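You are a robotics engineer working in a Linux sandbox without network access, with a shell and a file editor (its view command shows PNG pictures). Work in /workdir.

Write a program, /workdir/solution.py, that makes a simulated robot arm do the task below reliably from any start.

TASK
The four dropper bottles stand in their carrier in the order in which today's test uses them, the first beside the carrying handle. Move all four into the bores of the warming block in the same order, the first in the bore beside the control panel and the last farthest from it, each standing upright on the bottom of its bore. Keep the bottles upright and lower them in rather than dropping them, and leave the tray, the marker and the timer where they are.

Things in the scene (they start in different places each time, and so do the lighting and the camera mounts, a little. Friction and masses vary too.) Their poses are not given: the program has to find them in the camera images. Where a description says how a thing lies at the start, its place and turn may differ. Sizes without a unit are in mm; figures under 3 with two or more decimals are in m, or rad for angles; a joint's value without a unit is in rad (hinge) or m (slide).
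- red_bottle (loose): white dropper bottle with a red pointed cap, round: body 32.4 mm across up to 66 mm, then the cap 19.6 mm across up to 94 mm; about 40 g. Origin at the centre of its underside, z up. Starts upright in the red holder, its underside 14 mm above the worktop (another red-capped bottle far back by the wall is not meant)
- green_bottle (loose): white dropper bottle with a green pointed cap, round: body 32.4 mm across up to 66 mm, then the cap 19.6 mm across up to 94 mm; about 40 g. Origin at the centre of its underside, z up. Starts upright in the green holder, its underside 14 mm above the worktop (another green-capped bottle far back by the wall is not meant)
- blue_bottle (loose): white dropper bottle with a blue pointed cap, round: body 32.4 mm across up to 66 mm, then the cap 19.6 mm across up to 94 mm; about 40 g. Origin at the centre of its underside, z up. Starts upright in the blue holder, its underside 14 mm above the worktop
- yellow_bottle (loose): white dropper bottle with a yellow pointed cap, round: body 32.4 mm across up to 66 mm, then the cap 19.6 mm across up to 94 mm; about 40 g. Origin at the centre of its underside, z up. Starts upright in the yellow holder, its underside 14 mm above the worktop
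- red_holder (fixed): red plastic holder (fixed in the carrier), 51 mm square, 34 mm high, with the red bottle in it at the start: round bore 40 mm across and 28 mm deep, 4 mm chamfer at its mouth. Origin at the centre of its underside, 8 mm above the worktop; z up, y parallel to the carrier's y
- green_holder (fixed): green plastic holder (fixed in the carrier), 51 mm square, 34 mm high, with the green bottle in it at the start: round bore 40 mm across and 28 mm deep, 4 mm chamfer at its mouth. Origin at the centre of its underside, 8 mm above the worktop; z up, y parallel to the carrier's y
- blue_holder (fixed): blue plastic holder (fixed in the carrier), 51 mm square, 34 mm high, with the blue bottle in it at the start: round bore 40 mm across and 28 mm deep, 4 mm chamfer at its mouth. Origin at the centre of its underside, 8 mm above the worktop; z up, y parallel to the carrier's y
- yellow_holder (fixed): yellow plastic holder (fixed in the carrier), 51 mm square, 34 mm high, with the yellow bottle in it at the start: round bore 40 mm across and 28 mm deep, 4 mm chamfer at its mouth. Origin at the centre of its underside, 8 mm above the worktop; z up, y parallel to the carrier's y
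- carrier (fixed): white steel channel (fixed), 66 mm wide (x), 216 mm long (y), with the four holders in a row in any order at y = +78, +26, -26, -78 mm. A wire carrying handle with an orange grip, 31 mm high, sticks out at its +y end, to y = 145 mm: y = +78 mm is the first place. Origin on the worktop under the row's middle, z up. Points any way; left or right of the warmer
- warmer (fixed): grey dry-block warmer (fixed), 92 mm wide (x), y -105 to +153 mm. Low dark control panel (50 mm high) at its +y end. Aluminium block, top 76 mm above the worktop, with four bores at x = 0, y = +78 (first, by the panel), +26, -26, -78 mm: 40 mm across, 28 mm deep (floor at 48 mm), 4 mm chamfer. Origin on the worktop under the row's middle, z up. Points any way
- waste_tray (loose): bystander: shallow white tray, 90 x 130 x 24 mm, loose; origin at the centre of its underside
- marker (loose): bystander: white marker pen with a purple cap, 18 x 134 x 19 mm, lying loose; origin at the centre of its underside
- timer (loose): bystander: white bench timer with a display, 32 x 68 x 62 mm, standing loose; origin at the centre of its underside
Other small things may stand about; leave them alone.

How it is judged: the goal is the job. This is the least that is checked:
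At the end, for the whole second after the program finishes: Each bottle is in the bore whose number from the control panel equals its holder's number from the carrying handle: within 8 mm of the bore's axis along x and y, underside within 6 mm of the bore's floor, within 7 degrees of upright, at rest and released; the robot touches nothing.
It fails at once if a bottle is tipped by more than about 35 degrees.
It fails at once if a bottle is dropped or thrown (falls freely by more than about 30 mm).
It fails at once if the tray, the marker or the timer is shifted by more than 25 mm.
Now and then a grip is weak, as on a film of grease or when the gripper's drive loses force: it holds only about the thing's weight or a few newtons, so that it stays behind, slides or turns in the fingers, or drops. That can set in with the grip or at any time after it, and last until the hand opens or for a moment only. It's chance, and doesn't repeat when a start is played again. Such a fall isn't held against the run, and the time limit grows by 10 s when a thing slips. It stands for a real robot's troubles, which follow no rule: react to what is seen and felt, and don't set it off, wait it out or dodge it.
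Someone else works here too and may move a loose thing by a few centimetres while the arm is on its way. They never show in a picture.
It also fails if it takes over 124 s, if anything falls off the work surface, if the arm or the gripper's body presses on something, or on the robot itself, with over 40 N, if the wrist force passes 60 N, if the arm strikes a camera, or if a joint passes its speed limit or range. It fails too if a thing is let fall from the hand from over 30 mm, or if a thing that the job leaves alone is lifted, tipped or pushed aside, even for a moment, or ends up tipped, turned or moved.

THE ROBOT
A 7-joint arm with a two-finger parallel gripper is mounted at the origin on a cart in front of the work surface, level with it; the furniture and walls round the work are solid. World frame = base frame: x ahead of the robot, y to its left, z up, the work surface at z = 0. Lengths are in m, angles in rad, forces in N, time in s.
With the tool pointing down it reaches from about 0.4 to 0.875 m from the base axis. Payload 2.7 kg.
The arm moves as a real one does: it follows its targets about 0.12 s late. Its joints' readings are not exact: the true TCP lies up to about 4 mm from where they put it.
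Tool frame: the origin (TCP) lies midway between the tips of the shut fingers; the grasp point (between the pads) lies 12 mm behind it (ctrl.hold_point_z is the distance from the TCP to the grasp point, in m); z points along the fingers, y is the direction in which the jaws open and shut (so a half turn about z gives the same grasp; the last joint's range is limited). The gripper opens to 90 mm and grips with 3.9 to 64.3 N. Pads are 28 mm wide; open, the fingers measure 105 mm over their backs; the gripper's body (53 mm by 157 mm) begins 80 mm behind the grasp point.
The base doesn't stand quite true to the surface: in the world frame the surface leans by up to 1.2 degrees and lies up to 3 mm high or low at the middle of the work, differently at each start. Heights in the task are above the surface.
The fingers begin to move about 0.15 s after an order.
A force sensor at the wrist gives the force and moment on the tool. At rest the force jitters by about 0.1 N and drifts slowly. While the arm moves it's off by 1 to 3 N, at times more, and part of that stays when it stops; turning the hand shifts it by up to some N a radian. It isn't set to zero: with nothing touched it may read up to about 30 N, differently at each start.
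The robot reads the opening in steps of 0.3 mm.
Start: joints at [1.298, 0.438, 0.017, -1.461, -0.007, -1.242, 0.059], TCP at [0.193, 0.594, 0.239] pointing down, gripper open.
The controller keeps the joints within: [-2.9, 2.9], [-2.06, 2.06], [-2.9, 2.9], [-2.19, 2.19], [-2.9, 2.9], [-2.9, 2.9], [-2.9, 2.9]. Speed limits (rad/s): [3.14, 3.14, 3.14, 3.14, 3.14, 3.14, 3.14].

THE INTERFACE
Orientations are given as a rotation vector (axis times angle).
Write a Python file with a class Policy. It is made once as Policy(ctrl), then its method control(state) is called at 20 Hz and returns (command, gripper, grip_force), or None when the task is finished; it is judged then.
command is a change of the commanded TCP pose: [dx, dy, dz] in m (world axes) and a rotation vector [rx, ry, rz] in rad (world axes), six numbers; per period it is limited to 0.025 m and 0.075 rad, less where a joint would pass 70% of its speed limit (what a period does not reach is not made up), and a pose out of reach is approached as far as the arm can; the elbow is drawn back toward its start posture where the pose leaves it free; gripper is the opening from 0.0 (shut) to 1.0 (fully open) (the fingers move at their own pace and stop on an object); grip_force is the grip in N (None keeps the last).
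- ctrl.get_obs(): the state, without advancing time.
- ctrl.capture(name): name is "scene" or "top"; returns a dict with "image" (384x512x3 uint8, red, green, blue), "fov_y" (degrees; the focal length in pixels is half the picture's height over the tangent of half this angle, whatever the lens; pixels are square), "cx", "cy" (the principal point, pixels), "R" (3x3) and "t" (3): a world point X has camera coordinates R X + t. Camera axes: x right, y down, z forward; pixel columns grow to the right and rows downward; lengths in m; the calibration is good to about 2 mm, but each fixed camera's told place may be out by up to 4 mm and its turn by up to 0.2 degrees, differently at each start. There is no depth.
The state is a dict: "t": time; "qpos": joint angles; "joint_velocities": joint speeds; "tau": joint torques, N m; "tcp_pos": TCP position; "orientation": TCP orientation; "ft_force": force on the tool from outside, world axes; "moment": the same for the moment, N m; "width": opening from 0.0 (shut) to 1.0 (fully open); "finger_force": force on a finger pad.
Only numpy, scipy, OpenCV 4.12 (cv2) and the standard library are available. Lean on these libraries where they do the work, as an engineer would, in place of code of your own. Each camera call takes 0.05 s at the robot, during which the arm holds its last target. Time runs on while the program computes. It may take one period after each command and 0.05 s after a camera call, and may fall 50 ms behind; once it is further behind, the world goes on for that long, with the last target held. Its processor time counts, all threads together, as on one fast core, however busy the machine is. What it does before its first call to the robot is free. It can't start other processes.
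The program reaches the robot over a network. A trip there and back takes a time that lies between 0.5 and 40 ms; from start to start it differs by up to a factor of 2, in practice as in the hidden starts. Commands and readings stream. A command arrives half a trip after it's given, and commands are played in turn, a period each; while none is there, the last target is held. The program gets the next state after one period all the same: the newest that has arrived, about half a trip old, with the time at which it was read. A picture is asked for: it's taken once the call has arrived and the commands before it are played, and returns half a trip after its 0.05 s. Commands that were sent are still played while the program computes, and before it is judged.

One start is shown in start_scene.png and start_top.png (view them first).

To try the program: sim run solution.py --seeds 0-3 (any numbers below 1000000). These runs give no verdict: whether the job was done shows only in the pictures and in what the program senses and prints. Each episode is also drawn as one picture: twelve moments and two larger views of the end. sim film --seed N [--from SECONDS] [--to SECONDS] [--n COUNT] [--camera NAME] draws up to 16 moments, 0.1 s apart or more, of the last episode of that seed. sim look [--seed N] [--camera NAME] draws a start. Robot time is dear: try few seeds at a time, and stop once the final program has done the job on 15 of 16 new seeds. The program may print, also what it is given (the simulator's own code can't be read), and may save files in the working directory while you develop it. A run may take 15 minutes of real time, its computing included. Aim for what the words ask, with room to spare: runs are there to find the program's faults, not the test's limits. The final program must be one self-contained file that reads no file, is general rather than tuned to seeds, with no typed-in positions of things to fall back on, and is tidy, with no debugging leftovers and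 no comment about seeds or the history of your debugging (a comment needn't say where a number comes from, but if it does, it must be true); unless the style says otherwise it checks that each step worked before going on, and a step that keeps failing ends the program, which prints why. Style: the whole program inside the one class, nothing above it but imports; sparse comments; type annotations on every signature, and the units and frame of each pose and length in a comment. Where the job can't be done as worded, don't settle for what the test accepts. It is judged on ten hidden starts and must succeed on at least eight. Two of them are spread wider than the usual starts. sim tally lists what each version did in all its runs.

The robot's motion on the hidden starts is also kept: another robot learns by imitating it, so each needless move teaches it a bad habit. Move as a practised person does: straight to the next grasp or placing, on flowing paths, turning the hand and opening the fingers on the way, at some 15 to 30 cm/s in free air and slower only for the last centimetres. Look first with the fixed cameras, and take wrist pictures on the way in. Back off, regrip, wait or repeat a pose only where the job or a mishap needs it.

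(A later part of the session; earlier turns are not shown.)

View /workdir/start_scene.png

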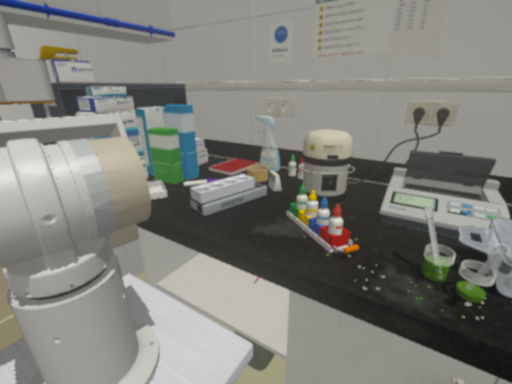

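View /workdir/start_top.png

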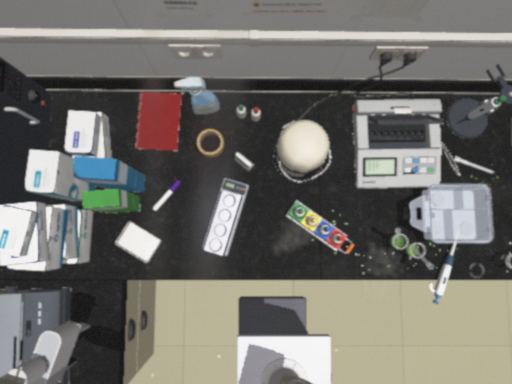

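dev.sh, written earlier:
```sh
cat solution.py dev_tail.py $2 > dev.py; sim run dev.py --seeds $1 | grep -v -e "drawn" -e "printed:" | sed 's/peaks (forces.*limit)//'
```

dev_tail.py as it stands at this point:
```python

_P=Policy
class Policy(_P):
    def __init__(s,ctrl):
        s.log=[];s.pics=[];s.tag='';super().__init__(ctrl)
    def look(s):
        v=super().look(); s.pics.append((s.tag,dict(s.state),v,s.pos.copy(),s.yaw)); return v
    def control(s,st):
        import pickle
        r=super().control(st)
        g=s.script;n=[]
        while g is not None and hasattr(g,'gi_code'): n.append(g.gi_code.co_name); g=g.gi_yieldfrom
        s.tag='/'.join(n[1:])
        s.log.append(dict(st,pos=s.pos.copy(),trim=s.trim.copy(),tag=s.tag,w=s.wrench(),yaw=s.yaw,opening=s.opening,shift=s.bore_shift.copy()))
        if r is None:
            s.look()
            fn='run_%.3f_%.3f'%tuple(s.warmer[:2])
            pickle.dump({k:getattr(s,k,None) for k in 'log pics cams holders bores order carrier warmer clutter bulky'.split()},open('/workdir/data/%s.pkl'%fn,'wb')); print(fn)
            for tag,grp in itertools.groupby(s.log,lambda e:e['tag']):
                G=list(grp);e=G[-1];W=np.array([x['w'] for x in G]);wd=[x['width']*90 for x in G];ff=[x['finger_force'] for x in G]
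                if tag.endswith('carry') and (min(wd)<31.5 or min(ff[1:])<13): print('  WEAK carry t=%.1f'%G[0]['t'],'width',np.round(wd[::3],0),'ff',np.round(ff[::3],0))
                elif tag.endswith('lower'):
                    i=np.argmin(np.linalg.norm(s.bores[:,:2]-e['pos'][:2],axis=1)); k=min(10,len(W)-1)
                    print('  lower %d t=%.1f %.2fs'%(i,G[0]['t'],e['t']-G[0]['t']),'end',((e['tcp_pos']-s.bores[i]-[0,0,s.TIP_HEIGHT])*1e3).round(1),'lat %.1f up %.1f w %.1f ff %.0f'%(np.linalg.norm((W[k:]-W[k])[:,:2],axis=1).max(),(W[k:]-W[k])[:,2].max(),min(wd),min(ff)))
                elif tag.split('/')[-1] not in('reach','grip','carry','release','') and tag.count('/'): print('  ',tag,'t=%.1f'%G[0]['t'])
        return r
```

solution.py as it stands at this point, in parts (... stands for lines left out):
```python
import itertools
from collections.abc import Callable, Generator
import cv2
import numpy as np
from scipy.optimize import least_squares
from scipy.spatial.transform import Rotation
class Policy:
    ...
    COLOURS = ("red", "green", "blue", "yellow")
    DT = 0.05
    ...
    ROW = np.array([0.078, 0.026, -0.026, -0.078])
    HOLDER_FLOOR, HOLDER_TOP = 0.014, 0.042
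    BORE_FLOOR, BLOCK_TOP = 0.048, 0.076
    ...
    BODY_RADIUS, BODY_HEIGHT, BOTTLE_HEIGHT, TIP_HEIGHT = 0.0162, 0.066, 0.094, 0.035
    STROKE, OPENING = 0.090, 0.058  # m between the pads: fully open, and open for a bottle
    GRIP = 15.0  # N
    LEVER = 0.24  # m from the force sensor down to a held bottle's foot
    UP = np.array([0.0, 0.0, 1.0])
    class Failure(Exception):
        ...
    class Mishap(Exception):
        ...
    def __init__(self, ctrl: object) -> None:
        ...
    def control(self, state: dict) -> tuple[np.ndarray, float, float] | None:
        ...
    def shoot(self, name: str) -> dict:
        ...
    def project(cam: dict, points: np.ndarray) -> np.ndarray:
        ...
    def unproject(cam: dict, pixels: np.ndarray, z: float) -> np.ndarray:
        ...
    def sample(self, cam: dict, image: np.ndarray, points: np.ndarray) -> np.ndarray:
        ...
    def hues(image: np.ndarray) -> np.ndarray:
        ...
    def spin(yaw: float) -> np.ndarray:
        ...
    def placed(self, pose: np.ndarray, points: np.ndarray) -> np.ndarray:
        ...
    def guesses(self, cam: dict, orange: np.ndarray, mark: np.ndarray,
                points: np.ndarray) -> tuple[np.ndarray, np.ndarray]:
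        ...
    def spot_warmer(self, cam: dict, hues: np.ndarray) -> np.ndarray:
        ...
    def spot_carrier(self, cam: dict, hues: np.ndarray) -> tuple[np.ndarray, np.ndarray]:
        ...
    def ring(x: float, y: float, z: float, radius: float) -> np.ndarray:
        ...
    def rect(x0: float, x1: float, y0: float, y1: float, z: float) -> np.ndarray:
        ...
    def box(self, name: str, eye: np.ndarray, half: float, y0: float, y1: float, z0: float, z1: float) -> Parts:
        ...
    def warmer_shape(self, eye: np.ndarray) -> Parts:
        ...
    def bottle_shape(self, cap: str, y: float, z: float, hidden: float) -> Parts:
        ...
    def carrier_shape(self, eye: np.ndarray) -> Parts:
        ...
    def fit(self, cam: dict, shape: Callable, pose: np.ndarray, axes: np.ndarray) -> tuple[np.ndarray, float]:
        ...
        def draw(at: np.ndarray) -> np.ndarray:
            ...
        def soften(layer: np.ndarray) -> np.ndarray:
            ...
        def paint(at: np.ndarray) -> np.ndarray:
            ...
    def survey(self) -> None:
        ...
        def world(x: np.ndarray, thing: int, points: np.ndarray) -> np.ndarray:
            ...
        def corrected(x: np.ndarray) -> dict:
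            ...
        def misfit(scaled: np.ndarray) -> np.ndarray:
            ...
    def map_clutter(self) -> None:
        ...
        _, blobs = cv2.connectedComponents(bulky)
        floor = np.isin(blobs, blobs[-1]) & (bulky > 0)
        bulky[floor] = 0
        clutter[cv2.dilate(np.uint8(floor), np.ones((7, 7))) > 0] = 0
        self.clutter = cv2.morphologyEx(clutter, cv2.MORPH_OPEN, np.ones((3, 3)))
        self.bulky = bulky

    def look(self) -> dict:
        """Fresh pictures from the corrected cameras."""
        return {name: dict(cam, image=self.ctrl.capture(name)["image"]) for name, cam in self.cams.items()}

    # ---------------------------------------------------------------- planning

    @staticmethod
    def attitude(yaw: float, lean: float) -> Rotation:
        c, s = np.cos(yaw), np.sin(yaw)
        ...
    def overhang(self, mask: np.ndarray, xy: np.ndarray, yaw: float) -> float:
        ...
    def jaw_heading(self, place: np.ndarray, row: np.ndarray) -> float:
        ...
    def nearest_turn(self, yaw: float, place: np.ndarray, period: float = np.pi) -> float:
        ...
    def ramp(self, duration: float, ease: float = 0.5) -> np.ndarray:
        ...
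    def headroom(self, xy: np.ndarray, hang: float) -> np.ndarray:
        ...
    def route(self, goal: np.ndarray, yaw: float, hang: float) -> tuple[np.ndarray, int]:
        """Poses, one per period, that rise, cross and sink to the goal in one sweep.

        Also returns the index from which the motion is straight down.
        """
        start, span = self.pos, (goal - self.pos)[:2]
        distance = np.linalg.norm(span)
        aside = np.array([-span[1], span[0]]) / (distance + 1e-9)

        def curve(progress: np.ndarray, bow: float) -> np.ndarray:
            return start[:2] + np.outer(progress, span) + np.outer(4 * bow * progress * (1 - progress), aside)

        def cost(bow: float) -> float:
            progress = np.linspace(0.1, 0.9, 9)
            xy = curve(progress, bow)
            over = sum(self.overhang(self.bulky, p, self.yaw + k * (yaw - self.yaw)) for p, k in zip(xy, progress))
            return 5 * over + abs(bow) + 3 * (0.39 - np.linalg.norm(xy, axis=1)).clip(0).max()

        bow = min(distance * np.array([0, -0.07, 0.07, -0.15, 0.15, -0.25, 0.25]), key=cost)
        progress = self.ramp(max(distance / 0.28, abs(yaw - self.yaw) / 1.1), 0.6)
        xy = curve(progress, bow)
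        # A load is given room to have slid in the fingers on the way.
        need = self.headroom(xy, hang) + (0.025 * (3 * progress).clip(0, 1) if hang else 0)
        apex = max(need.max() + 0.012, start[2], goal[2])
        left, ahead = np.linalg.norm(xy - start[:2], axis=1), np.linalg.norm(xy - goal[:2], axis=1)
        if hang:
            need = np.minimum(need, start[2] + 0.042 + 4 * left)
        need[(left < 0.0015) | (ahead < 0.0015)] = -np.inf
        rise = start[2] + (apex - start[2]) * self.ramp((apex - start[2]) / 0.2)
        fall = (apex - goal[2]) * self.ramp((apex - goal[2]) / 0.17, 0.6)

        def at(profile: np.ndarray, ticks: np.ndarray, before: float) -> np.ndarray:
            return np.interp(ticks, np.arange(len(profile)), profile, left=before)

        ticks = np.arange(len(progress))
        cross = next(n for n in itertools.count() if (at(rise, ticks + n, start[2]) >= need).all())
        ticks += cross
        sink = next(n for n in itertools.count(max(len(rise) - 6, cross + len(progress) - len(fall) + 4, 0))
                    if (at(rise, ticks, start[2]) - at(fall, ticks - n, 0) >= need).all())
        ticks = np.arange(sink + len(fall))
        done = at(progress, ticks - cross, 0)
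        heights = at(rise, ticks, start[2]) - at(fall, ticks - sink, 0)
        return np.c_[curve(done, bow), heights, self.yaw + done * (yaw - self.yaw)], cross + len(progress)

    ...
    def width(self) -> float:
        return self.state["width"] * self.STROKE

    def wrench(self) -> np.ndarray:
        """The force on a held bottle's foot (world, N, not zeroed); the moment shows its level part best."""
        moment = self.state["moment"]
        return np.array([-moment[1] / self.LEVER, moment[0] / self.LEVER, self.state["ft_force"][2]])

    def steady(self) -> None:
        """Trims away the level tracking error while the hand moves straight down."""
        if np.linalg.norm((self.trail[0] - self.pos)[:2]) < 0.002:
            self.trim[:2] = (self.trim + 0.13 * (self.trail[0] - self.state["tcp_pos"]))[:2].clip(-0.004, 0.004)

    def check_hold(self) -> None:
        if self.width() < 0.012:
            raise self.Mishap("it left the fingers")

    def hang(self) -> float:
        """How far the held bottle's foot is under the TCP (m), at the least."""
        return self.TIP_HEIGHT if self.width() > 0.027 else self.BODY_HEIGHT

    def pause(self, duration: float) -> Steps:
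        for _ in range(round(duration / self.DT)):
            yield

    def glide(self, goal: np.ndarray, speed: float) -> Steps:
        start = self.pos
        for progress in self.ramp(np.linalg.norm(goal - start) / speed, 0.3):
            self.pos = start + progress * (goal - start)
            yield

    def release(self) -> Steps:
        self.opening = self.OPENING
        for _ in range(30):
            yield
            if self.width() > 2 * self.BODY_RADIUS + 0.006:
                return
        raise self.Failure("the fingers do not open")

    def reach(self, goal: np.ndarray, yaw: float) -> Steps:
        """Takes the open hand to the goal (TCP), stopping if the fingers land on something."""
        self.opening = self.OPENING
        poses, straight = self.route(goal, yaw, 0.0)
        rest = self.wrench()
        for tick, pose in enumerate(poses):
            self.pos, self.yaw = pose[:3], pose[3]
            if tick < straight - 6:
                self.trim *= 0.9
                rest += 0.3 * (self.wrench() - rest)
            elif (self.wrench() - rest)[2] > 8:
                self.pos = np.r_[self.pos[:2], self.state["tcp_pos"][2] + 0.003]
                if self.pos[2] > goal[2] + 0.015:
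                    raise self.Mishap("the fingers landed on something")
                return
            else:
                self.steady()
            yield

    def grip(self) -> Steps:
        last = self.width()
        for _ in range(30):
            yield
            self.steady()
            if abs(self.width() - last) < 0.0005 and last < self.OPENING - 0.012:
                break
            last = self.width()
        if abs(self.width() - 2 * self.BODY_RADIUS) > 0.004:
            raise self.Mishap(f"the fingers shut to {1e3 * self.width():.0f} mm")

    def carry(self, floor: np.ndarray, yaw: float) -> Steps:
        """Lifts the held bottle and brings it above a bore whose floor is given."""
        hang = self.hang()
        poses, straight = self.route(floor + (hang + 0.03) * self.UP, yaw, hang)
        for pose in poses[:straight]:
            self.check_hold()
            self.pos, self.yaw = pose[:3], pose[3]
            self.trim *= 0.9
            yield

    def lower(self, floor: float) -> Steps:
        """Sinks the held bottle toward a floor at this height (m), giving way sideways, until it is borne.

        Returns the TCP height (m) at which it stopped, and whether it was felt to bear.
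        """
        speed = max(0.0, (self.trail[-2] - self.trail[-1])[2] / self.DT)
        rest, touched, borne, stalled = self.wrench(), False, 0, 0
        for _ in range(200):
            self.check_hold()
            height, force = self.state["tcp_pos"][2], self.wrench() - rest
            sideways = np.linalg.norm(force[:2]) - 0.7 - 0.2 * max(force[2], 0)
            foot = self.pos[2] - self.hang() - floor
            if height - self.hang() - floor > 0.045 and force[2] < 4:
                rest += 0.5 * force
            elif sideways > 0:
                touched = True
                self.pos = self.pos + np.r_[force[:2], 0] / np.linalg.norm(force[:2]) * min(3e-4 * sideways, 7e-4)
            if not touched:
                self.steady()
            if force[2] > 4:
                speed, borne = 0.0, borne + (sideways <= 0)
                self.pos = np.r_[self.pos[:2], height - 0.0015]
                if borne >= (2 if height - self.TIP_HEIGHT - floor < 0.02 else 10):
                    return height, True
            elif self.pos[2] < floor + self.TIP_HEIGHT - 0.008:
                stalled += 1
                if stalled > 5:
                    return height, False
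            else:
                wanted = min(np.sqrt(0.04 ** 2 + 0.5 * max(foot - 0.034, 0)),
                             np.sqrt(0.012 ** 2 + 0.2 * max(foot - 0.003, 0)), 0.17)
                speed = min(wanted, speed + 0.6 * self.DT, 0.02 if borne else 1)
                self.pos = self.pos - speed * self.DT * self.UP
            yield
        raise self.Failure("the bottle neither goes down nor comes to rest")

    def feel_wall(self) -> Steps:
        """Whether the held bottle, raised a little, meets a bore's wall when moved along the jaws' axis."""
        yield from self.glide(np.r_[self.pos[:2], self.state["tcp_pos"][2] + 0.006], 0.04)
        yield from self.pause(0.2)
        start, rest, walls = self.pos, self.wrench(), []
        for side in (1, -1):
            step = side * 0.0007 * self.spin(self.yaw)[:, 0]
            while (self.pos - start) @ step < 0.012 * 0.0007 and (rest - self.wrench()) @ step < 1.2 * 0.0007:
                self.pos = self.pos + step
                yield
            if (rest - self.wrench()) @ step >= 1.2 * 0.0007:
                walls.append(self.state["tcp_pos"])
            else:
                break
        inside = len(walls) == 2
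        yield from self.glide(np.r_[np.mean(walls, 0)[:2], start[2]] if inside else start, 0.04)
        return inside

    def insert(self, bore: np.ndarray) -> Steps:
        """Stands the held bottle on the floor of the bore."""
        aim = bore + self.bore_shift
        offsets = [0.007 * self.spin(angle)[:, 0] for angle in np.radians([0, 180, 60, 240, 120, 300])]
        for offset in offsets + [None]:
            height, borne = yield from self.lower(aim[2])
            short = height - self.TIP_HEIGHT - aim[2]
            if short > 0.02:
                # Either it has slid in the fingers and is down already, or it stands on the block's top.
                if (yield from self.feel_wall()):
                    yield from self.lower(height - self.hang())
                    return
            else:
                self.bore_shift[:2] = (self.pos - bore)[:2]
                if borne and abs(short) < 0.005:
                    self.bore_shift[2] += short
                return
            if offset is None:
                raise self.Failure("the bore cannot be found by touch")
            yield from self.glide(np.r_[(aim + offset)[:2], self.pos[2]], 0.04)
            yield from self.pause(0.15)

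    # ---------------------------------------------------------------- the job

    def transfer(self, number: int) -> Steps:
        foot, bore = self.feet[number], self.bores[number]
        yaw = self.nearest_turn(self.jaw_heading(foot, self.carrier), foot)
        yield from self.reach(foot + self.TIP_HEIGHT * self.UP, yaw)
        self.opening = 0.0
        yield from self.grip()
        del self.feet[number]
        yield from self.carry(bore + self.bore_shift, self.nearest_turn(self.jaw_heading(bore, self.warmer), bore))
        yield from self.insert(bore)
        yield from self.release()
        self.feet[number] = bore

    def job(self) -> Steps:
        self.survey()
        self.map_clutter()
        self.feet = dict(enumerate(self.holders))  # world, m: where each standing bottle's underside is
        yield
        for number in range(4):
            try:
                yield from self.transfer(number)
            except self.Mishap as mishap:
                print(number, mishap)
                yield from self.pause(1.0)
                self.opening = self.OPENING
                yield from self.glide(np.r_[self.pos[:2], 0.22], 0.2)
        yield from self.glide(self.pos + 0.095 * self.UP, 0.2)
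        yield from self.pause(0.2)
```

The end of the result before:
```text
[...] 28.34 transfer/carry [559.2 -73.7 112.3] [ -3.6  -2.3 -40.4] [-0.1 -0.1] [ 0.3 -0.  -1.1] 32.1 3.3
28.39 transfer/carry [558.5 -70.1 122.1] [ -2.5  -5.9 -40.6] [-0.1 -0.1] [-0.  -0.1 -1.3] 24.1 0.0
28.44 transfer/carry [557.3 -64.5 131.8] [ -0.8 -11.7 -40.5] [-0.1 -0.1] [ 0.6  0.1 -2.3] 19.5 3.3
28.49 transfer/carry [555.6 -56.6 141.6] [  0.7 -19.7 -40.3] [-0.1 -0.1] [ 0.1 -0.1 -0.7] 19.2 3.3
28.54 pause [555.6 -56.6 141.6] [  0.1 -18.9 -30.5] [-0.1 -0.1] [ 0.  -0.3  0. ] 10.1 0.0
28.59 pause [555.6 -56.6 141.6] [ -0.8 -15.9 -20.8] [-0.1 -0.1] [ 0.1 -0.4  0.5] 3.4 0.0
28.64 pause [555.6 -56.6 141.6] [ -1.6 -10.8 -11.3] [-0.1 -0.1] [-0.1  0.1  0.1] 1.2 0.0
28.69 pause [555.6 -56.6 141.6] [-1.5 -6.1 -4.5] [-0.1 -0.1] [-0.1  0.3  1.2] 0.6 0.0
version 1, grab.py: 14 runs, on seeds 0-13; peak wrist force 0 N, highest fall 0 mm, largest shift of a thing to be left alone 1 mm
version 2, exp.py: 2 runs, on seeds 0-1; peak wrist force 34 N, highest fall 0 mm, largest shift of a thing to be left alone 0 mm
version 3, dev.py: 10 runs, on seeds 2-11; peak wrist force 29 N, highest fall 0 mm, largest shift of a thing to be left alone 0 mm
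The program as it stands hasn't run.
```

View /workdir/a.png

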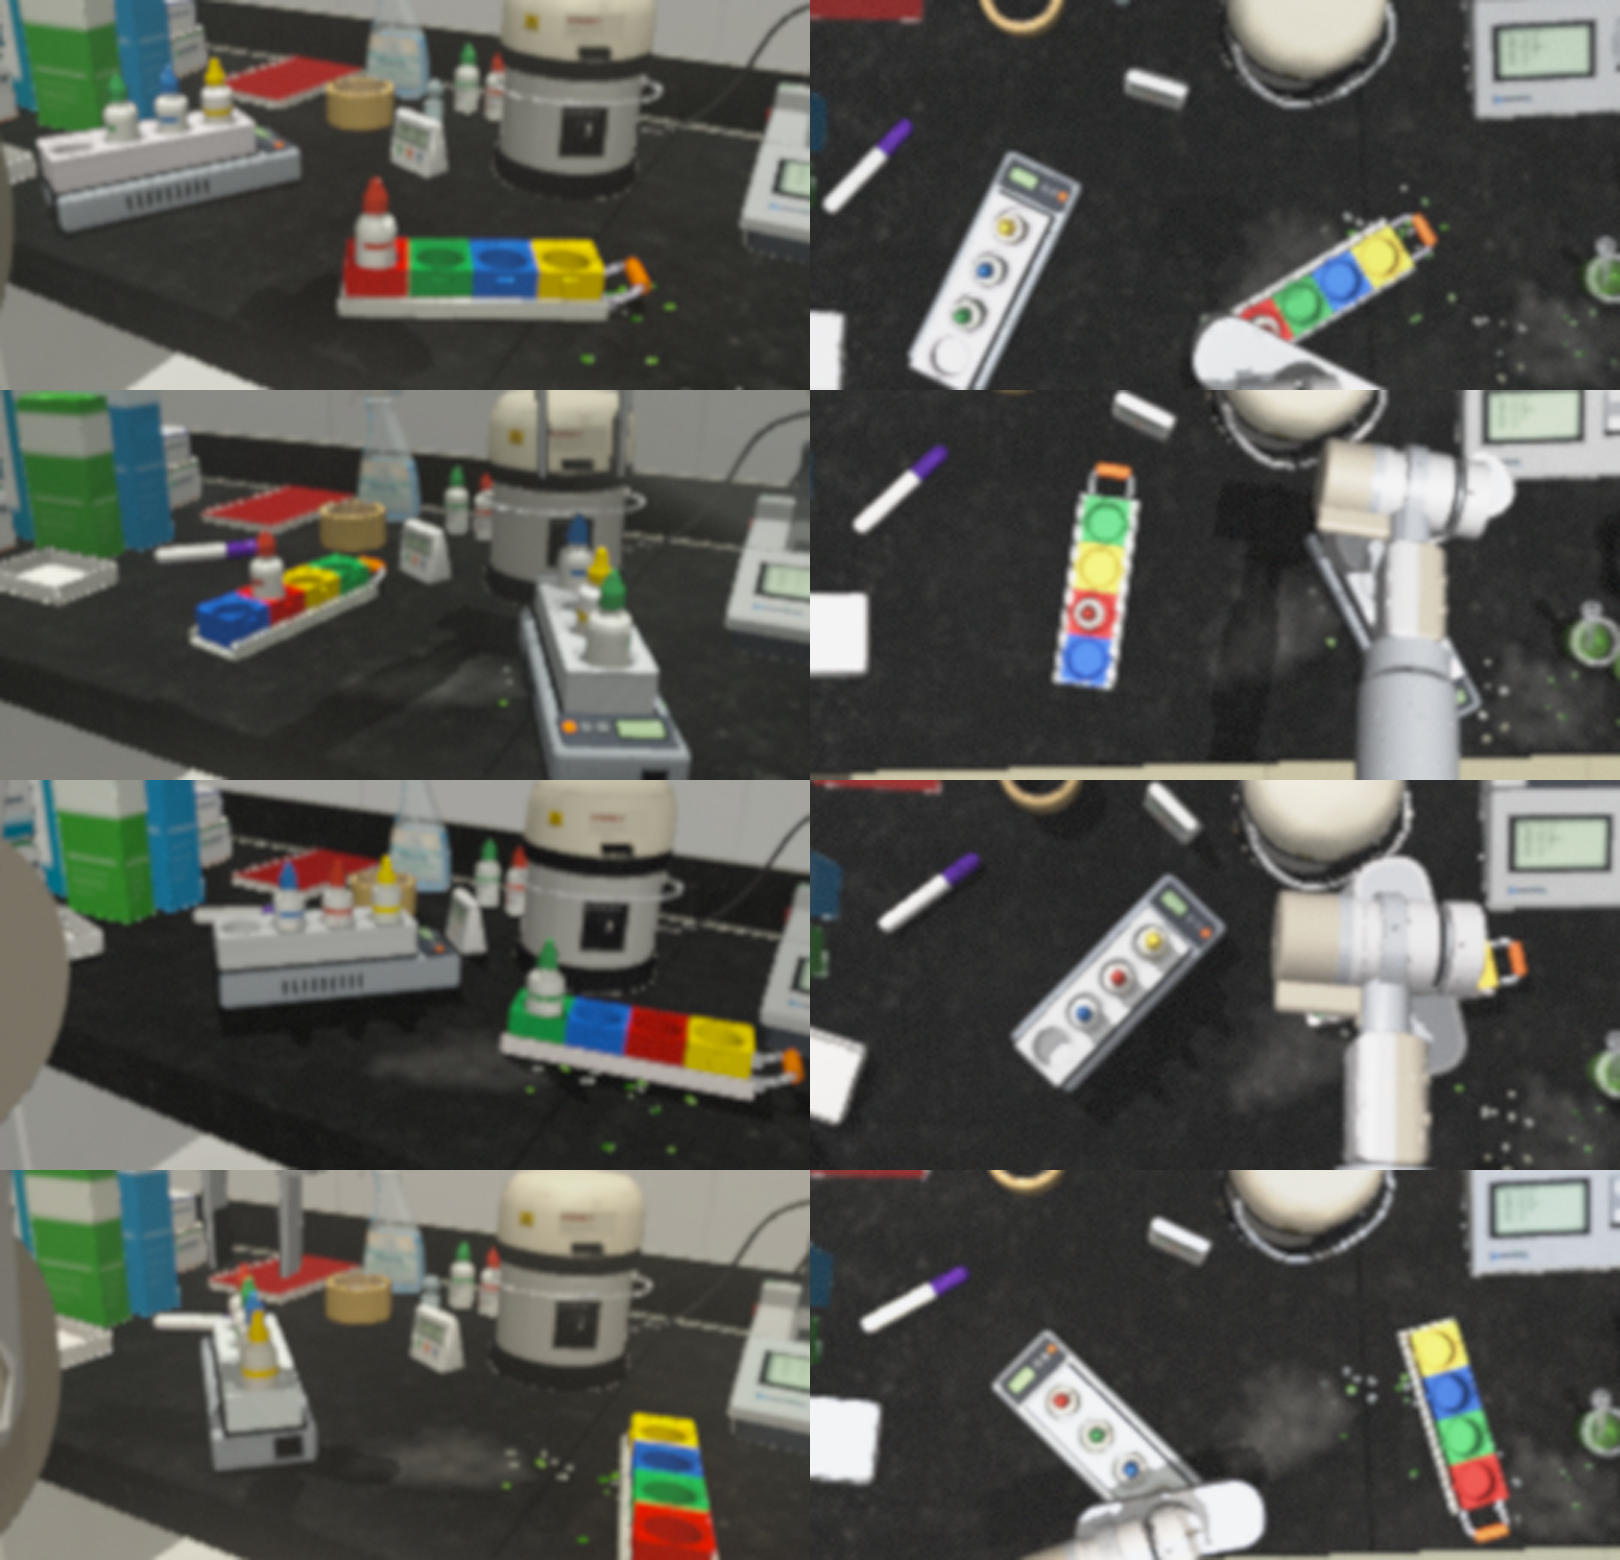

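```bash
cd /workdir; python3 - <<'E'
s=open('solution.py').read()
def rep(a,b):
    global s
    assert s.count(a)==1,a
    s=s.replace(a,b)
i=s.index("    def steady(self)")
s=s[:i]+'''    def steady(self) -> None:
        """Trims away the level tracking error while the hand moves slowly straight down."""
        recent = self.trail[0] - self.pos
        if np.linalg.norm(recent[:2]) < 0.002 and abs(recent[2]) < 0.02:
            self.trim[:2] = (self.trim + 0.1 * (self.trail[0] - self.state["tcp_pos"]))[:2].clip(-0.003, 0.003)

    def check_hold(self) -> None:
        if self.width() < 0.012:
            raise self.Mishap("it left the fingers")

    def hang(self) -> float:
        """How far the held bottle's foot is under the TCP (m), at the least."""
        return self.TIP_HEIGHT if self.width() > 0.027 else self.BODY_HEIGHT

    def pause(self, duration: float) -> Steps:
        for _ in range(round(duration / self.DT)):
            yield

    def glide(self, goal: np.ndarray, speed: float) -> Steps:
        start = self.pos
        for progress in self.ramp(np.linalg.norm(goal - start) / speed, 0.3):
            self.pos = start + progress * (goal - start)
            yield

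    def release(self) -> Steps:
        self.opening = self.OPENING
        for _ in range(30):
            yield
            if self.width() > 2 * self.BODY_RADIUS + 0.006:
                return
        raise self.Failure("the fingers do not open")

    def reach(self, goal: np.ndarray, yaw: float) -> Steps:
        """Takes the open hand to the goal (TCP), stopping if the fingers land on something."""
        self.opening = self.OPENING
        poses, straight = self.route(goal, yaw, 0.0)
        rest = self.wrench()
        for tick, pose in enumerate(poses):
            self.pos, self.yaw = pose[:3], pose[3]
            if tick < straight - 6:
                self.trim *= 0.9
                rest += 0.3 * (self.wrench() - rest)
            elif (self.wrench() - rest)[2] > 8:
                self.pos = np.r_[self.pos[:2], self.state["tcp_pos"][2] + 0.003]
                if self.pos[2] > goal[2] + 0.015:
                    raise self.Mishap("the fingers landed on something")
                return
            yield

    def grip(self) -> Steps:
        self.opening = 0.0
        for tick in range(30):
            # Stop the arm's last settling, which would press the gripped bottle onto its seat.
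            if tick in (4, 5, 6):
                self.pos = self.pos + 0.0004 * self.UP
            last = self.width()
            yield
            if tick > 4 and (self.state["finger_force"] > 0.8 * self.GRIP or abs(self.width() - last) < 2e-4):
                break
        if abs(self.width() - 2 * self.BODY_RADIUS) > 0.004:
            raise self.Mishap(f"the fingers shut to {1e3 * self.width():.0f} mm")

    def carry(self, floor: np.ndarray, yaw: float) -> Steps:
        """Lifts the held bottle and brings it above a bore's floor.

        Returns False, at once, if the grip weakens while the bottle can still be set straight back.
        """
        start = self.pos
        poses, straight = self.route(floor + (self.TIP_HEIGHT + 0.03) * self.UP, yaw, self.TIP_HEIGHT)
        for pose in poses[:straight]:
            self.check_hold()
            slid = self.hang() - self.TIP_HEIGHT
            weak = slid > 0 or self.state["finger_force"] < 0.5 * self.GRIP
            if weak and np.linalg.norm((self.pos - start)[:2]) < 0.004:
                return False
            height = min(pose[2] + slid, max(pose[2], self.pos[2] + 0.005))
            self.pos, self.yaw = np.r_[pose[:2], height], pose[3]
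            self.trim *= 0.9
            yield
        return True

    def lower(self, floor: float, beyond: float) -> Steps:
        """Sinks the held bottle, giving way sideways, until it is borne or `beyond` m past the floor's height.

        Returns the TCP height (m) at which it stopped, and whether it was felt to bear.
        """
        speed = max(0.0, (self.trail[-2] - self.trail[-1])[2] / self.DT)
        rest, touched, borne, waited = self.wrench(), False, 0, 0
        for _ in range(200):
            self.check_hold()
            height, force = self.state["tcp_pos"][2], self.wrench() - rest
            sideways = np.linalg.norm(force[:2]) - 0.7 - 0.2 * max(force[2], 0)
            if height - self.hang() - floor > 0.045 and force[2] < 4:
                rest += 0.5 * force
            elif sideways > 0:
                touched = True
                self.pos = self.pos + np.r_[force[:2], 0] / np.linalg.norm(force[:2]) * min(3e-4 * sideways, 7e-4)
            if not touched:
                self.steady()
            if force[2] > 4:
                speed, borne = 0.0, borne + (sideways <= 0)
                if borne >= (2 if height - self.TIP_HEIGHT - floor < 0.018 else 10):
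                    self.pos = np.r_[self.pos[:2], height]
                    return height, True
                self.pos = np.r_[self.pos[:2], height - 0.001]
            elif self.pos[2] < floor + self.TIP_HEIGHT - beyond:
                waited += 1
                if waited > 3:
                    return height, False
            else:
                foot = self.pos[2] - self.hang() - floor
                wanted = min(np.sqrt(0.04 ** 2 + 0.5 * max(foot - 0.034, 0)),
                             np.sqrt(0.012 ** 2 + 0.2 * max(foot - 0.003, 0)), 0.17)
                speed = min(wanted, speed + (0.15 if borne else 0.6) * self.DT)
                self.pos = self.pos - speed * self.DT * self.UP
            yield
        raise self.Failure("the bottle neither goes down nor comes to rest")

    def feel_walls(self) -> Steps:
        """Whether the held bottle, raised a little, meets a bore's wall both ways along the jaws' axis."""
        yield from self.glide(np.r_[self.pos[:2], self.state["tcp_pos"][2] + 0.006], 0.04)
        yield from self.pause(0.2)
        start, rest, walls = self.pos, self.wrench(), []
        for way in (self.spin(self.yaw)[:, 0], -self.spin(self.yaw)[:, 0]):
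            while (rest - self.wrench()) @ way < 1.2:
                self.check_hold()
                if (self.pos - start) @ way > 0.014:
                    return False
                self.pos = self.pos + 0.0007 * way
                yield
            walls.append(self.state["tcp_pos"])
        yield from self.glide(np.r_[np.mean(walls, 0)[:2], start[2]], 0.04)
        return True

    def insert(self, bore: np.ndarray) -> Steps:
        """Stands the held bottle on the floor of the bore. Returns whether touch leaves no doubt of it."""
        aim = np.r_[self.pos[:2], bore[2] + self.bore_shift[2]]
        for angle in np.radians([0, 180, 60, 240, 120, 300]):
            height, borne = yield from self.lower(aim[2], 0.008)
            short = height - self.TIP_HEIGHT - aim[2]
            if short < 0.018:
                sure = borne and abs(short) < 0.0055
                if sure:
                    self.bore_shift += np.r_[(self.pos - aim)[:2], short]
                return sure
            # It stands high: on the block's top, or on the floor after sliding in the fingers.
            if (yield from self.feel_walls()):
                yield from self.lower(height - self.hang(), 0.03)
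                return False
            yield from self.glide(np.r_[aim[:2] + 0.008 * self.spin(angle)[:2, 0], self.pos[2]], 0.04)
            yield from self.pause(0.15)
        raise self.Failure("the bore cannot be found by touch")

    # ---------------------------------------------------------------- mishaps

    def cap_map(self, cam: dict, number: int) -> np.ndarray:
        return cv2.GaussianBlur(self.hues(cam["image"])[..., self.order[number]], (0, 0), 0.7)

    def stands_at(self, number: int, foot: np.ndarray) -> bool:
        """Whether the scene camera sees the bottle's cap where it would be if it stood on this point."""
        cam = self.look("scene")
        now, before = (self.cap_map(view, number) for view in (cam, self.cams["scene"]))
        if not np.array_equal(foot, self.holders[number]):
            now = np.where(abs(now - before) > 0.05, now, 0)
        return self.sample(cam, cv2.dilate(now, np.ones((3, 3))), foot + 0.081 * self.UP) > 0.15

    def locate(self, number: int) -> tuple[np.ndarray, np.ndarray] | None:
        """The bottle's foot and its axis (world), from its cap in both pictures, or None if it is not seen."""
        top, scene = self.look("top"), self.look("scene")
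        above, aside = self.cap_map(top, number), self.cap_map(scene, number)
        new = np.uint8((above > 0.12) & (cv2.dilate(self.cap_map(self.cams["top"], number), np.ones((3, 3))) < 0.1))
        _, _, stats, centres = cv2.connectedComponentsWithStats(new)
        caps = [centre for centre, stat in zip(centres[1:], stats[1:]) if 8 <= stat[4] <= 90]
        if not caps:
            return None
        aside = cv2.dilate(np.where(abs(aside - self.cap_map(self.cams["scene"], number)) > 0.05, aside, 0),
                           np.ones((3, 3)))
        worktop = (self.carrier[2] + self.warmer[2]) / 2
        levels = [worktop, self.holders[:, 2].mean(), self.bores[:, 2].mean(), self.warmer[2] + self.BLOCK_TOP]
        heights = [level + 0.079 for level in levels] + [worktop + self.BODY_RADIUS]
        points = np.array([self.unproject(top, np.array(caps), z) for z in heights])
        score = self.sample(scene, aside, points)
        score[-1] = np.maximum(score[-1], 0.1)
        level, cap = np.unravel_index(score.argmax(), score.shape)
        if level < len(levels):
            foot = points[level, cap] - 0.079 * self.UP
            seats = np.vstack([self.holders, self.bores])
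            gaps = np.linalg.norm(seats - foot, axis=1)
            return (seats[gaps.argmin()] if gaps.min() < 0.017 else foot), self.UP
        return points[level, cap], np.zeros(3)

    def recover(self, number: int, origin: np.ndarray) -> Steps:
        """Frees the hand, looks for the bottle, and returns where it stands."""
        yield from self.release()
        clear = self.headroom(self.pos[None, :2], 0.0)[0] + 0.015
        seats = sorted((origin, self.bores[number]), key=lambda seat: np.linalg.norm((seat - self.pos)[:2]))
        yield from self.glide(np.r_[self.pos[:2], max(self.pos[2], clear, seats[0][2] + 0.115)], 0.15)
        yield from self.pause(0.3)
        if self.stands_at(number, seats[0]):
            return seats[0]
        lost_at = self.pos
        for side in (1, -1):
            side *= 1 if lost_at[1] < (self.carrier[1] + self.warmer[1]) / 2 else -1
            bearing = np.arctan2(lost_at[1], lost_at[0]) + 0.55 * side
            aside = self.spin(bearing) @ [0.44, 0, 0.24]
            yield from self.reach(aside, self.nearest_turn(self.yaw, aside))
            yield from self.pause(0.2)
            if self.stands_at(number, self.holders[number]):
                return self.holders[number]
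            found = self.locate(number)
            if found is not None:
                foot, axis = found
                if axis[2] < 0.5:
                    raise self.Failure(f"the {self.COLOURS[self.order[number]]} bottle has fallen over")
                return foot
        raise self.Failure(f"the {self.COLOURS[self.order[number]]} bottle is not to be found")

    # ---------------------------------------------------------------- the job

    def transfer(self, number: int) -> Steps:
        foot, bore = self.feet[number], self.bores[number]
        row = min((self.carrier, self.warmer), key=lambda pose: np.linalg.norm((pose[:3] - foot)[:2]))
        yield from self.reach(foot + self.TIP_HEIGHT * self.UP, self.nearest_turn(self.jaw_heading(foot, row), foot))
        del self.feet[number]
        grasp, grasp_yaw = self.pos, self.yaw
        yaw = self.nearest_turn(self.jaw_heading(bore, self.warmer), bore)
        for _ in range(4):
            yield from self.grip()
            # The jaws centre the bottle one way only; along the pads it stays where it stood.
            along = (foot - self.state["tcp_pos"]) @ self.spin(self.yaw)[:, 1]
            if (yield from self.carry(bore + self.bore_shift - along * self.spin(yaw)[:, 1], yaw)):
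                break
            print(f"Weak grip on the {self.COLOURS[self.order[number]]} bottle: gripping it anew")
            self.pos, self.yaw = np.r_[grasp[:2], self.pos[2]], grasp_yaw
            yield from self.lower(grasp[2] - self.TIP_HEIGHT, -0.002)
            yield from self.release()
            yield from self.glide(grasp, 0.1)
        else:
            raise self.Failure("the grip keeps giving way")
        sure = yield from self.insert(bore)
        yield from self.release()
        if not sure:
            raise self.Mishap("it was not felt to settle as expected")
        self.feet[number] = bore

    def job(self) -> Steps:
        self.survey()
        self.map_clutter()
        self.feet = dict(enumerate(self.holders))  # world, m: the underside of each standing bottle
        yield
        for number, bore in enumerate(self.bores):
            colour, tries = self.COLOURS[self.order[number]], 0
            while not np.array_equal(self.feet[number], bore):
                tries += 1
                if tries > 4:
                    raise self.Failure(f"the {colour} bottle cannot be got into its bore")
                origin = self.feet[number]
                try:
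                    yield from self.transfer(number)
                except self.Mishap as mishap:
                    print(f"Looking for the {colour} bottle: {mishap}")
                    self.feet.pop(number, None)
                    self.feet[number] = yield from self.recover(number, origin)
        clear = self.bores[-1][2] + self.BOTTLE_HEIGHT + 0.02
        if self.pos[2] < clear:
            yield from self.glide(np.r_[self.pos[:2], clear], 0.18)
        yield from self.pause(0.2)
        print("All four bottles are in the warmer")
'''
rep('''    def look(self) -> dict:
        """Fresh pictures from the corrected cameras."""
        return {name: dict(cam, image=self.ctrl.capture(name)["image"]) for name, cam in self.cams.items()}
''','''    def look(self, name: str) -> dict:
        """A fresh picture from a corrected camera."""
        return dict(self.cams[name], image=self.ctrl.capture(name)["image"])
''')
rep("self.ramp((apex - goal[2]) / 0.17, 0.6)","self.ramp((apex - goal[2]) / 0.17, 0.7)")
open('solution.py','w').write(s)
d=open('dev_tail.py').read()
d=d.replace('''    def look(s):
        v=super().look(); s.pics.append((s.tag,dict(s.state),v,s.pos.copy(),s.yaw)); return v
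''','''    def look(s,n):
        v=super().look(n); s.pics.append((s.tag,n,v)); return v
''').replace("            s.look()\n","            s.pics.append(('end',None,{n:_P.look(s,n) for n in('scene','top')}))\n")
d=d.replace("elif tag.endswith('lower'):","elif tag.endswith('grip'): print('  grip t=%.1f'%G[0]['t'],'err',((e['tcp_pos']-e['pos'])*1e3).round(1),'press %.0f'%max(x['w'][2]-W[0,2] for x in s.log if 0<=x['t']-G[0]['t']<.8),'rub %.1f'%max(np.linalg.norm((x['w']-W[0])[:2]) for x in s.log if .7<=x['t']-G[0]['t']<1.3),end='')\n                elif tag.endswith('lower'):")
open('dev_tail.py','w').write(d)
E
sh dev.sh 12-19
```

```text
seed 12: ran (38.76 s, 0.42 s of it while the program computed)
  : {'wrist_N': 50.56, 'joint_speed': 0.4}
    Looking for the red bottle: it was not felt to settle as expected
    Looking for the green bottle: it was not felt to settle as expected
    All four bottles are in the warmer
    run_0.485_-0.177
      grip t=3.6 err [0.7 0.5 0.3] press 1 rub 0.3  lower 0 t=8.1 2.15s end [ 0.2  0.3 -6.9] lat 0.7 up 3.9 w 32.1 ff 15
       recover/glide t=10.6
       recover/pause t=11.4
      grip t=14.6 err [-0.2  0.1 -0. ] press 0 rub 0.5  WEAK carry t=15.1 width [32. 32. 32. 32. 32. 32. 32. 32. 32. 32. 32. 32. 32. 32. 32. 32. 32.] ff [15. 15. 11. 11. 11. 11. 11. 11. 11. 11. 11. 11. 11. 11. 11. 11. 11.]
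      lower 1 t=17.6 2.05s end [-0.1  0.  -6.7] lat 0.6 up 1.9 w 32.4 ff 11
       recover/glide t=20.0
       recover/pause t=20.9
      grip t=24.0 err [-0.9 -0.4 -0.4] press 1 rub 0.5  lower 2 t=26.8 1.40s end [-0.3  0.9  1.5] lat 1.3 up 11.1 w 32.1 ff 15
      grip t=31.8 err [-0.7 -0.4 -0.2] press 2 rub 0.4  lower 3 t=34.6 1.50s end [-0.2  0.4  1.8] lat 1.2 up 12.4 w 32.1 ff 15
seed 13: ran (59.42 s, 0.43 s of it while the program computed)
  : {'wrist_N': 27.95, 'joint_speed': 0.52}
    Weak grip on the yellow bottle: gripping it anew
    All four bottles are in the warmer
    run_0.439_-0.060
      grip t=3.3 err [-0.5 -0.4 -3.5] press 0 rub 1.8  lower 0 t=6.5 2.05s end [-1.6 -1.  -0.3] lat 6.0 up 20.3 w 32.1 ff 15
      grip t=12.4 err [-0.2 -0.2 -0.1] press 5 rub 1.0  lower 1 t=15.4 1.30s end [-1.8 -1.7  1.9] lat 2.0 up 12.5 w 32.1 ff 15
      grip t=20.6 err [-1.3 -1.1 -0.7] press 1 rub 0.5  lower 2 t=23.4 1.85s end [-0.7 -4.  25.4] lat 6.7 up 23.3 w 32.1 ff 15
       transfer/insert/feel_walls/glide t=25.3
       transfer/insert/feel_walls/pause t=25.7
       transfer/insert/feel_walls t=25.9
       transfer/insert/glide t=26.9
       transfer/insert/pause t=27.4
      lower 2 t=27.5 0.80s end [ 8.8 -4.7 24.5] lat 1.8 up 0.0 w 32.1 ff 15
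       transfer/insert/feel_walls/glide t=28.4
       transfer/insert/feel_walls/pause t=28.8
       transfer/insert/feel_walls t=29.0
       transfer/insert/glide t=30.0
       transfer/insert/pause t=30.9
      lower 2 t=31.1 1.80s end [-5.7  3.  -2.2] lat 9.1 up 0.0 w 32.1 ff 15
      grip t=36.7 err [-0.2  0.5 -0.1] press 13 rub 1.6  WEAK carry t=37.2 width [32. 32.] ff [15. 11.]
      lower 3 t=37.4 0.35s end [-42.4 346.2 -30.4] lat 0.0 up 0.0 w 32.7 ff 2
       transfer/glide t=38.0
      grip t=38.3 err [1.6 0.7 0.9] press 11 rub 3.1  lower 3 t=40.9 0.90s end [-2.   1.5 27. ] lat 2.0 up 1.7 w 32.1 ff 15
       transfer/insert/feel_walls/glide t=41.8
       transfer/insert/feel_walls/pause t=42.2
       transfer/insert/feel_walls t=42.4
       transfer/insert/glide t=43.4
       transfer/insert/pause t=44.2
      lower 3 t=44.3 0.80s end [ 5.2  3.2 26.5] lat 2.1 up 2.2 w 32.1 ff 15
       transfer/insert/feel_walls/glide t=45.2
       transfer/insert/feel_walls/pause t=45.6
       transfer/insert/feel_walls t=45.8
       transfer/insert/glide t=46.8
       transfer/insert/pause t=47.2
      lower 3 t=47.4 0.75s end [-11.1   2.7  26. ] lat 0.8 up 0.6 w 32.1 ff 15
       transfer/insert/feel_walls/glide t=48.2
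       transfer/insert/feel_walls/pause t=48.6
       transfer/insert/feel_walls t=48.8
       transfer/insert/glide t=49.8
       transfer/insert/pause t=50.7
      lower 3 t=50.8 0.80s end [ 1.3  9.6 25.4] lat 1.0 up 0.2 w 32.1 ff 15
       transfer/insert/feel_walls/glide t=51.7
       transfer/insert/feel_walls/pause t=52.1
       transfer/insert/feel_walls t=52.3
       transfer/insert/glide t=53.3
       transfer/insert/pause t=53.7
      lower 3 t=53.8 2.95s end [ 1.3 -9.5 -0.4] lat 4.5 up 4.0 w 32.1 ff 15
seed 14: ran (33.35 s, 0.37 s of it while the program computed)
  : {'wrist_N': 27.62, 'joint_speed': 0.2}
    All four bottles are in the warmer
    run_0.574_-0.154
      grip t=3.8 err [-0.2  0.4 -1.3] press 12 rub 2.4  lower 0 t=6.1 1.55s end [ 0.1 -0.2  0.2] lat 1.6 up 8.0 w 32.1 ff 15
      grip t=10.7 err [-0.1  0.2  0.1] press 1 rub 1.6  lower 1 t=13.2 1.75s end [-0.  -0.1  2.2] lat 1.4 up 9.4 w 32.1 ff 15
      grip t=18.1 err [-0.6  0.  -0.3] press 0 rub 0.5  lower 2 t=20.6 1.65s end [-0.7  0.1  1.5] lat 1.4 up 7.0 w 32.1 ff 15
      grip t=25.6 err [-1.  -0.1 -0.6] press 1 rub 0.6  lower 3 t=28.4 2.30s end [-1.2 -3.7  1.6] lat 3.4 up 15.8 w 32.1 ff 15
seed 15: ran (34.51 s, 0.42 s of it while the program computed)
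  : {'wrist_N': 17.45, 'joint_speed': 0.51}
    All four bottles are in the warmer
    run_0.475_0.095
      grip t=5.0 err [-0.9  0.8 -3.1] press 1 rub 0.6  lower 0 t=8.0 1.60s end [ 0.8 -0.  -1.2] lat 0.7 up 4.5 w 32.1 ff 15
      grip t=12.9 err [0.4 0.4 0.2] press 1 rub 3.3  lower 1 t=15.7 1.25s end [ 0.5 -0.7  1.7] lat 0.7 up 4.3 w 32.1 ff 15
      grip t=20.0 err [ 0.2 -0.3  0.3] press 0 rub 3.5  lower 2 t=22.6 1.55s end [0.1 1.6 1.3] lat 1.6 up 12.0 w 32.1 ff 15
      grip t=27.3 err [0.5 0.2 0.2] press 2 rub 3.5  lower 3 t=30.3 1.55s end [-1.   1.9  0.9] lat 2.8 up 11.4 w 32.1 ff 15
seed 16: ran (35.11 s, 0.49 s of it while the program computed)
  : {'wrist_N': 21.42, 'joint_speed': 0.2}
    Looking for the green bottle: it was not felt to settle as expected
    All four bottles are in the warmer
    run_0.538_-0.127
      grip t=3.5 err [-0.2  0.2 -1.8] press 7 rub 1.0  lower 0 t=6.7 1.35s end [ 0.1 -0.   1.9] lat 1.6 up 8.2 w 32.1 ff 15
      grip t=11.7 err [0.3 0.3 0.2] press 1 rub 2.3  lower 1 t=14.6 1.45s end [0.4 0.1 2.9] lat 1.9 up 9.1 w 32.1 ff 15
      grip t=19.4 err [0.1 0.3 0.2] press 1 rub 1.3  WEAK carry t=19.8 width [32. 32. 32. 32. 32. 32. 32. 32. 32. 32. 32. 32. 32. 32. 32.] ff [15. 15. 15. 15. 15. 15. 15. 15. 15. 15. 15. 15. 15.  6.  6.]
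      lower 2 t=22.0 2.10s end [ 0.1  0.  -4.2] lat 0.3 up 2.0 w 32.4 ff 6
       recover/glide t=24.5
       recover/pause t=25.4
      grip t=28.1 err [-0.5  0.1 -0.1] press 2 rub 0.5  lower 3 t=30.7 1.75s end [-0.4 -0.6  0.6] lat 0.7 up 5.0 w 32.1 ff 15
seed 17: ran (34.68 s, 0.65 s of it while the program computed)
  : {'wrist_N': 19.5, 'joint_speed': 0.51}
    All four bottles are in the warmer
    run_0.484_0.221
      grip t=4.6 err [-0.4  0.4 -1.8] press 6 rub 1.5  lower 0 t=7.3 1.65s end [-0.3 -0.3 -1.4] lat 1.2 up 12.6 w 32.1 ff 15
      grip t=12.4 err [-0.5  0.4 -1.8] press 4 rub 1.2  lower 1 t=15.2 1.80s end [-0.  -1.2 -1.3] lat 4.2 up 17.9 w 32.1 ff 15
      grip t=20.3 err [-0.2  0.7 -1.2] press 7 rub 2.5  lower 2 t=23.1 1.40s end [-0.2 -1.3  0.4] lat 0.7 up 10.4 w 32.1 ff 15
      grip t=27.8 err [0.5 0.5 0.1] press 4 rub 3.9  lower 3 t=30.6 1.40s end [-0.6 -0.8  2.3] lat 1.0 up 10.7 w 32.1 ff 15
seed 18: ran (36.24 s, 0.66 s of it while the program computed)
  : {'wrist_N': 23.96, 'joint_speed': 0.32}
    Weak grip on the blue bottle: gripping it anew
    All four bottles are in the warmer
    run_0.502_-0.081
      grip t=3.8 err [0.4 0.6 0.1] press 16 rub 3.9  lower 0 t=6.0 1.75s end [-1.4 -0.2  1.5] lat 3.8 up 20.6 w 32.1 ff 15
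      grip t=10.7 err [0.3 1.1 0.2] press 12 rub 2.8  lower 1 t=13.2 1.85s end [-1.4  0.6  2.1] lat 2.2 up 11.4 w 32.1 ff 15
      grip t=18.3 err [0.2 0.4 0.2] press 9 rub 0.5  lower 2 t=21.1 1.90s end [-1.2  0.5  2.8] lat 1.0 up 7.5 w 32.1 ff 15
      grip t=26.6 err [0.2 0.4 0.2] press 7 rub 2.1  lower 0 t=27.3 0.35s end [-10.5 356.9 -29.4] lat 0.0 up 0.0 w 32.4 ff 3
       transfer/glide t=28.0
      grip t=28.2 err [1.3 1.3 0.6] press 11 rub 0.7  lower 3 t=31.4 2.20s end [-3.8  1.5  3.9] lat 7.6 up 27.4 w 32.1 ff 15
seed 19: ran (39.94 s, 0.52 s of it while the program computed)
  : {'wrist_N': 19.83, 'joint_speed': 0.28}
    All four bottles are in the warmer
    run_0.548_-0.217
      grip t=3.5 err [0.4 0.5 0.1] press 4 rub 0.3  lower 0 t=6.4 1.80s end [-0.1  1.2  0.4] lat 1.3 up 8.6 w 32.1 ff 15
      grip t=11.8 err [0.1 0.2 0.1] press 1 rub 0.5  lower 1 t=15.1 2.15s end [-0.9  0.1  0.5] lat 2.6 up 14.5 w 32.1 ff 15
      grip t=21.2 err [-0.1  0.  -0.1] press 1 rub 0.4  lower 2 t=24.9 2.15s end [-0.3 -1.6  0.7] lat 2.2 up 8.0 w 32.1 ff 15
      grip t=31.4 err [0.5 0.1 0.1] press 6 rub 0.6  lower 3 t=35.4 1.90s end [-0.3 -2.1  0.2] lat 0.7 up 4.9 w 32.1 ff 15
8 run
```

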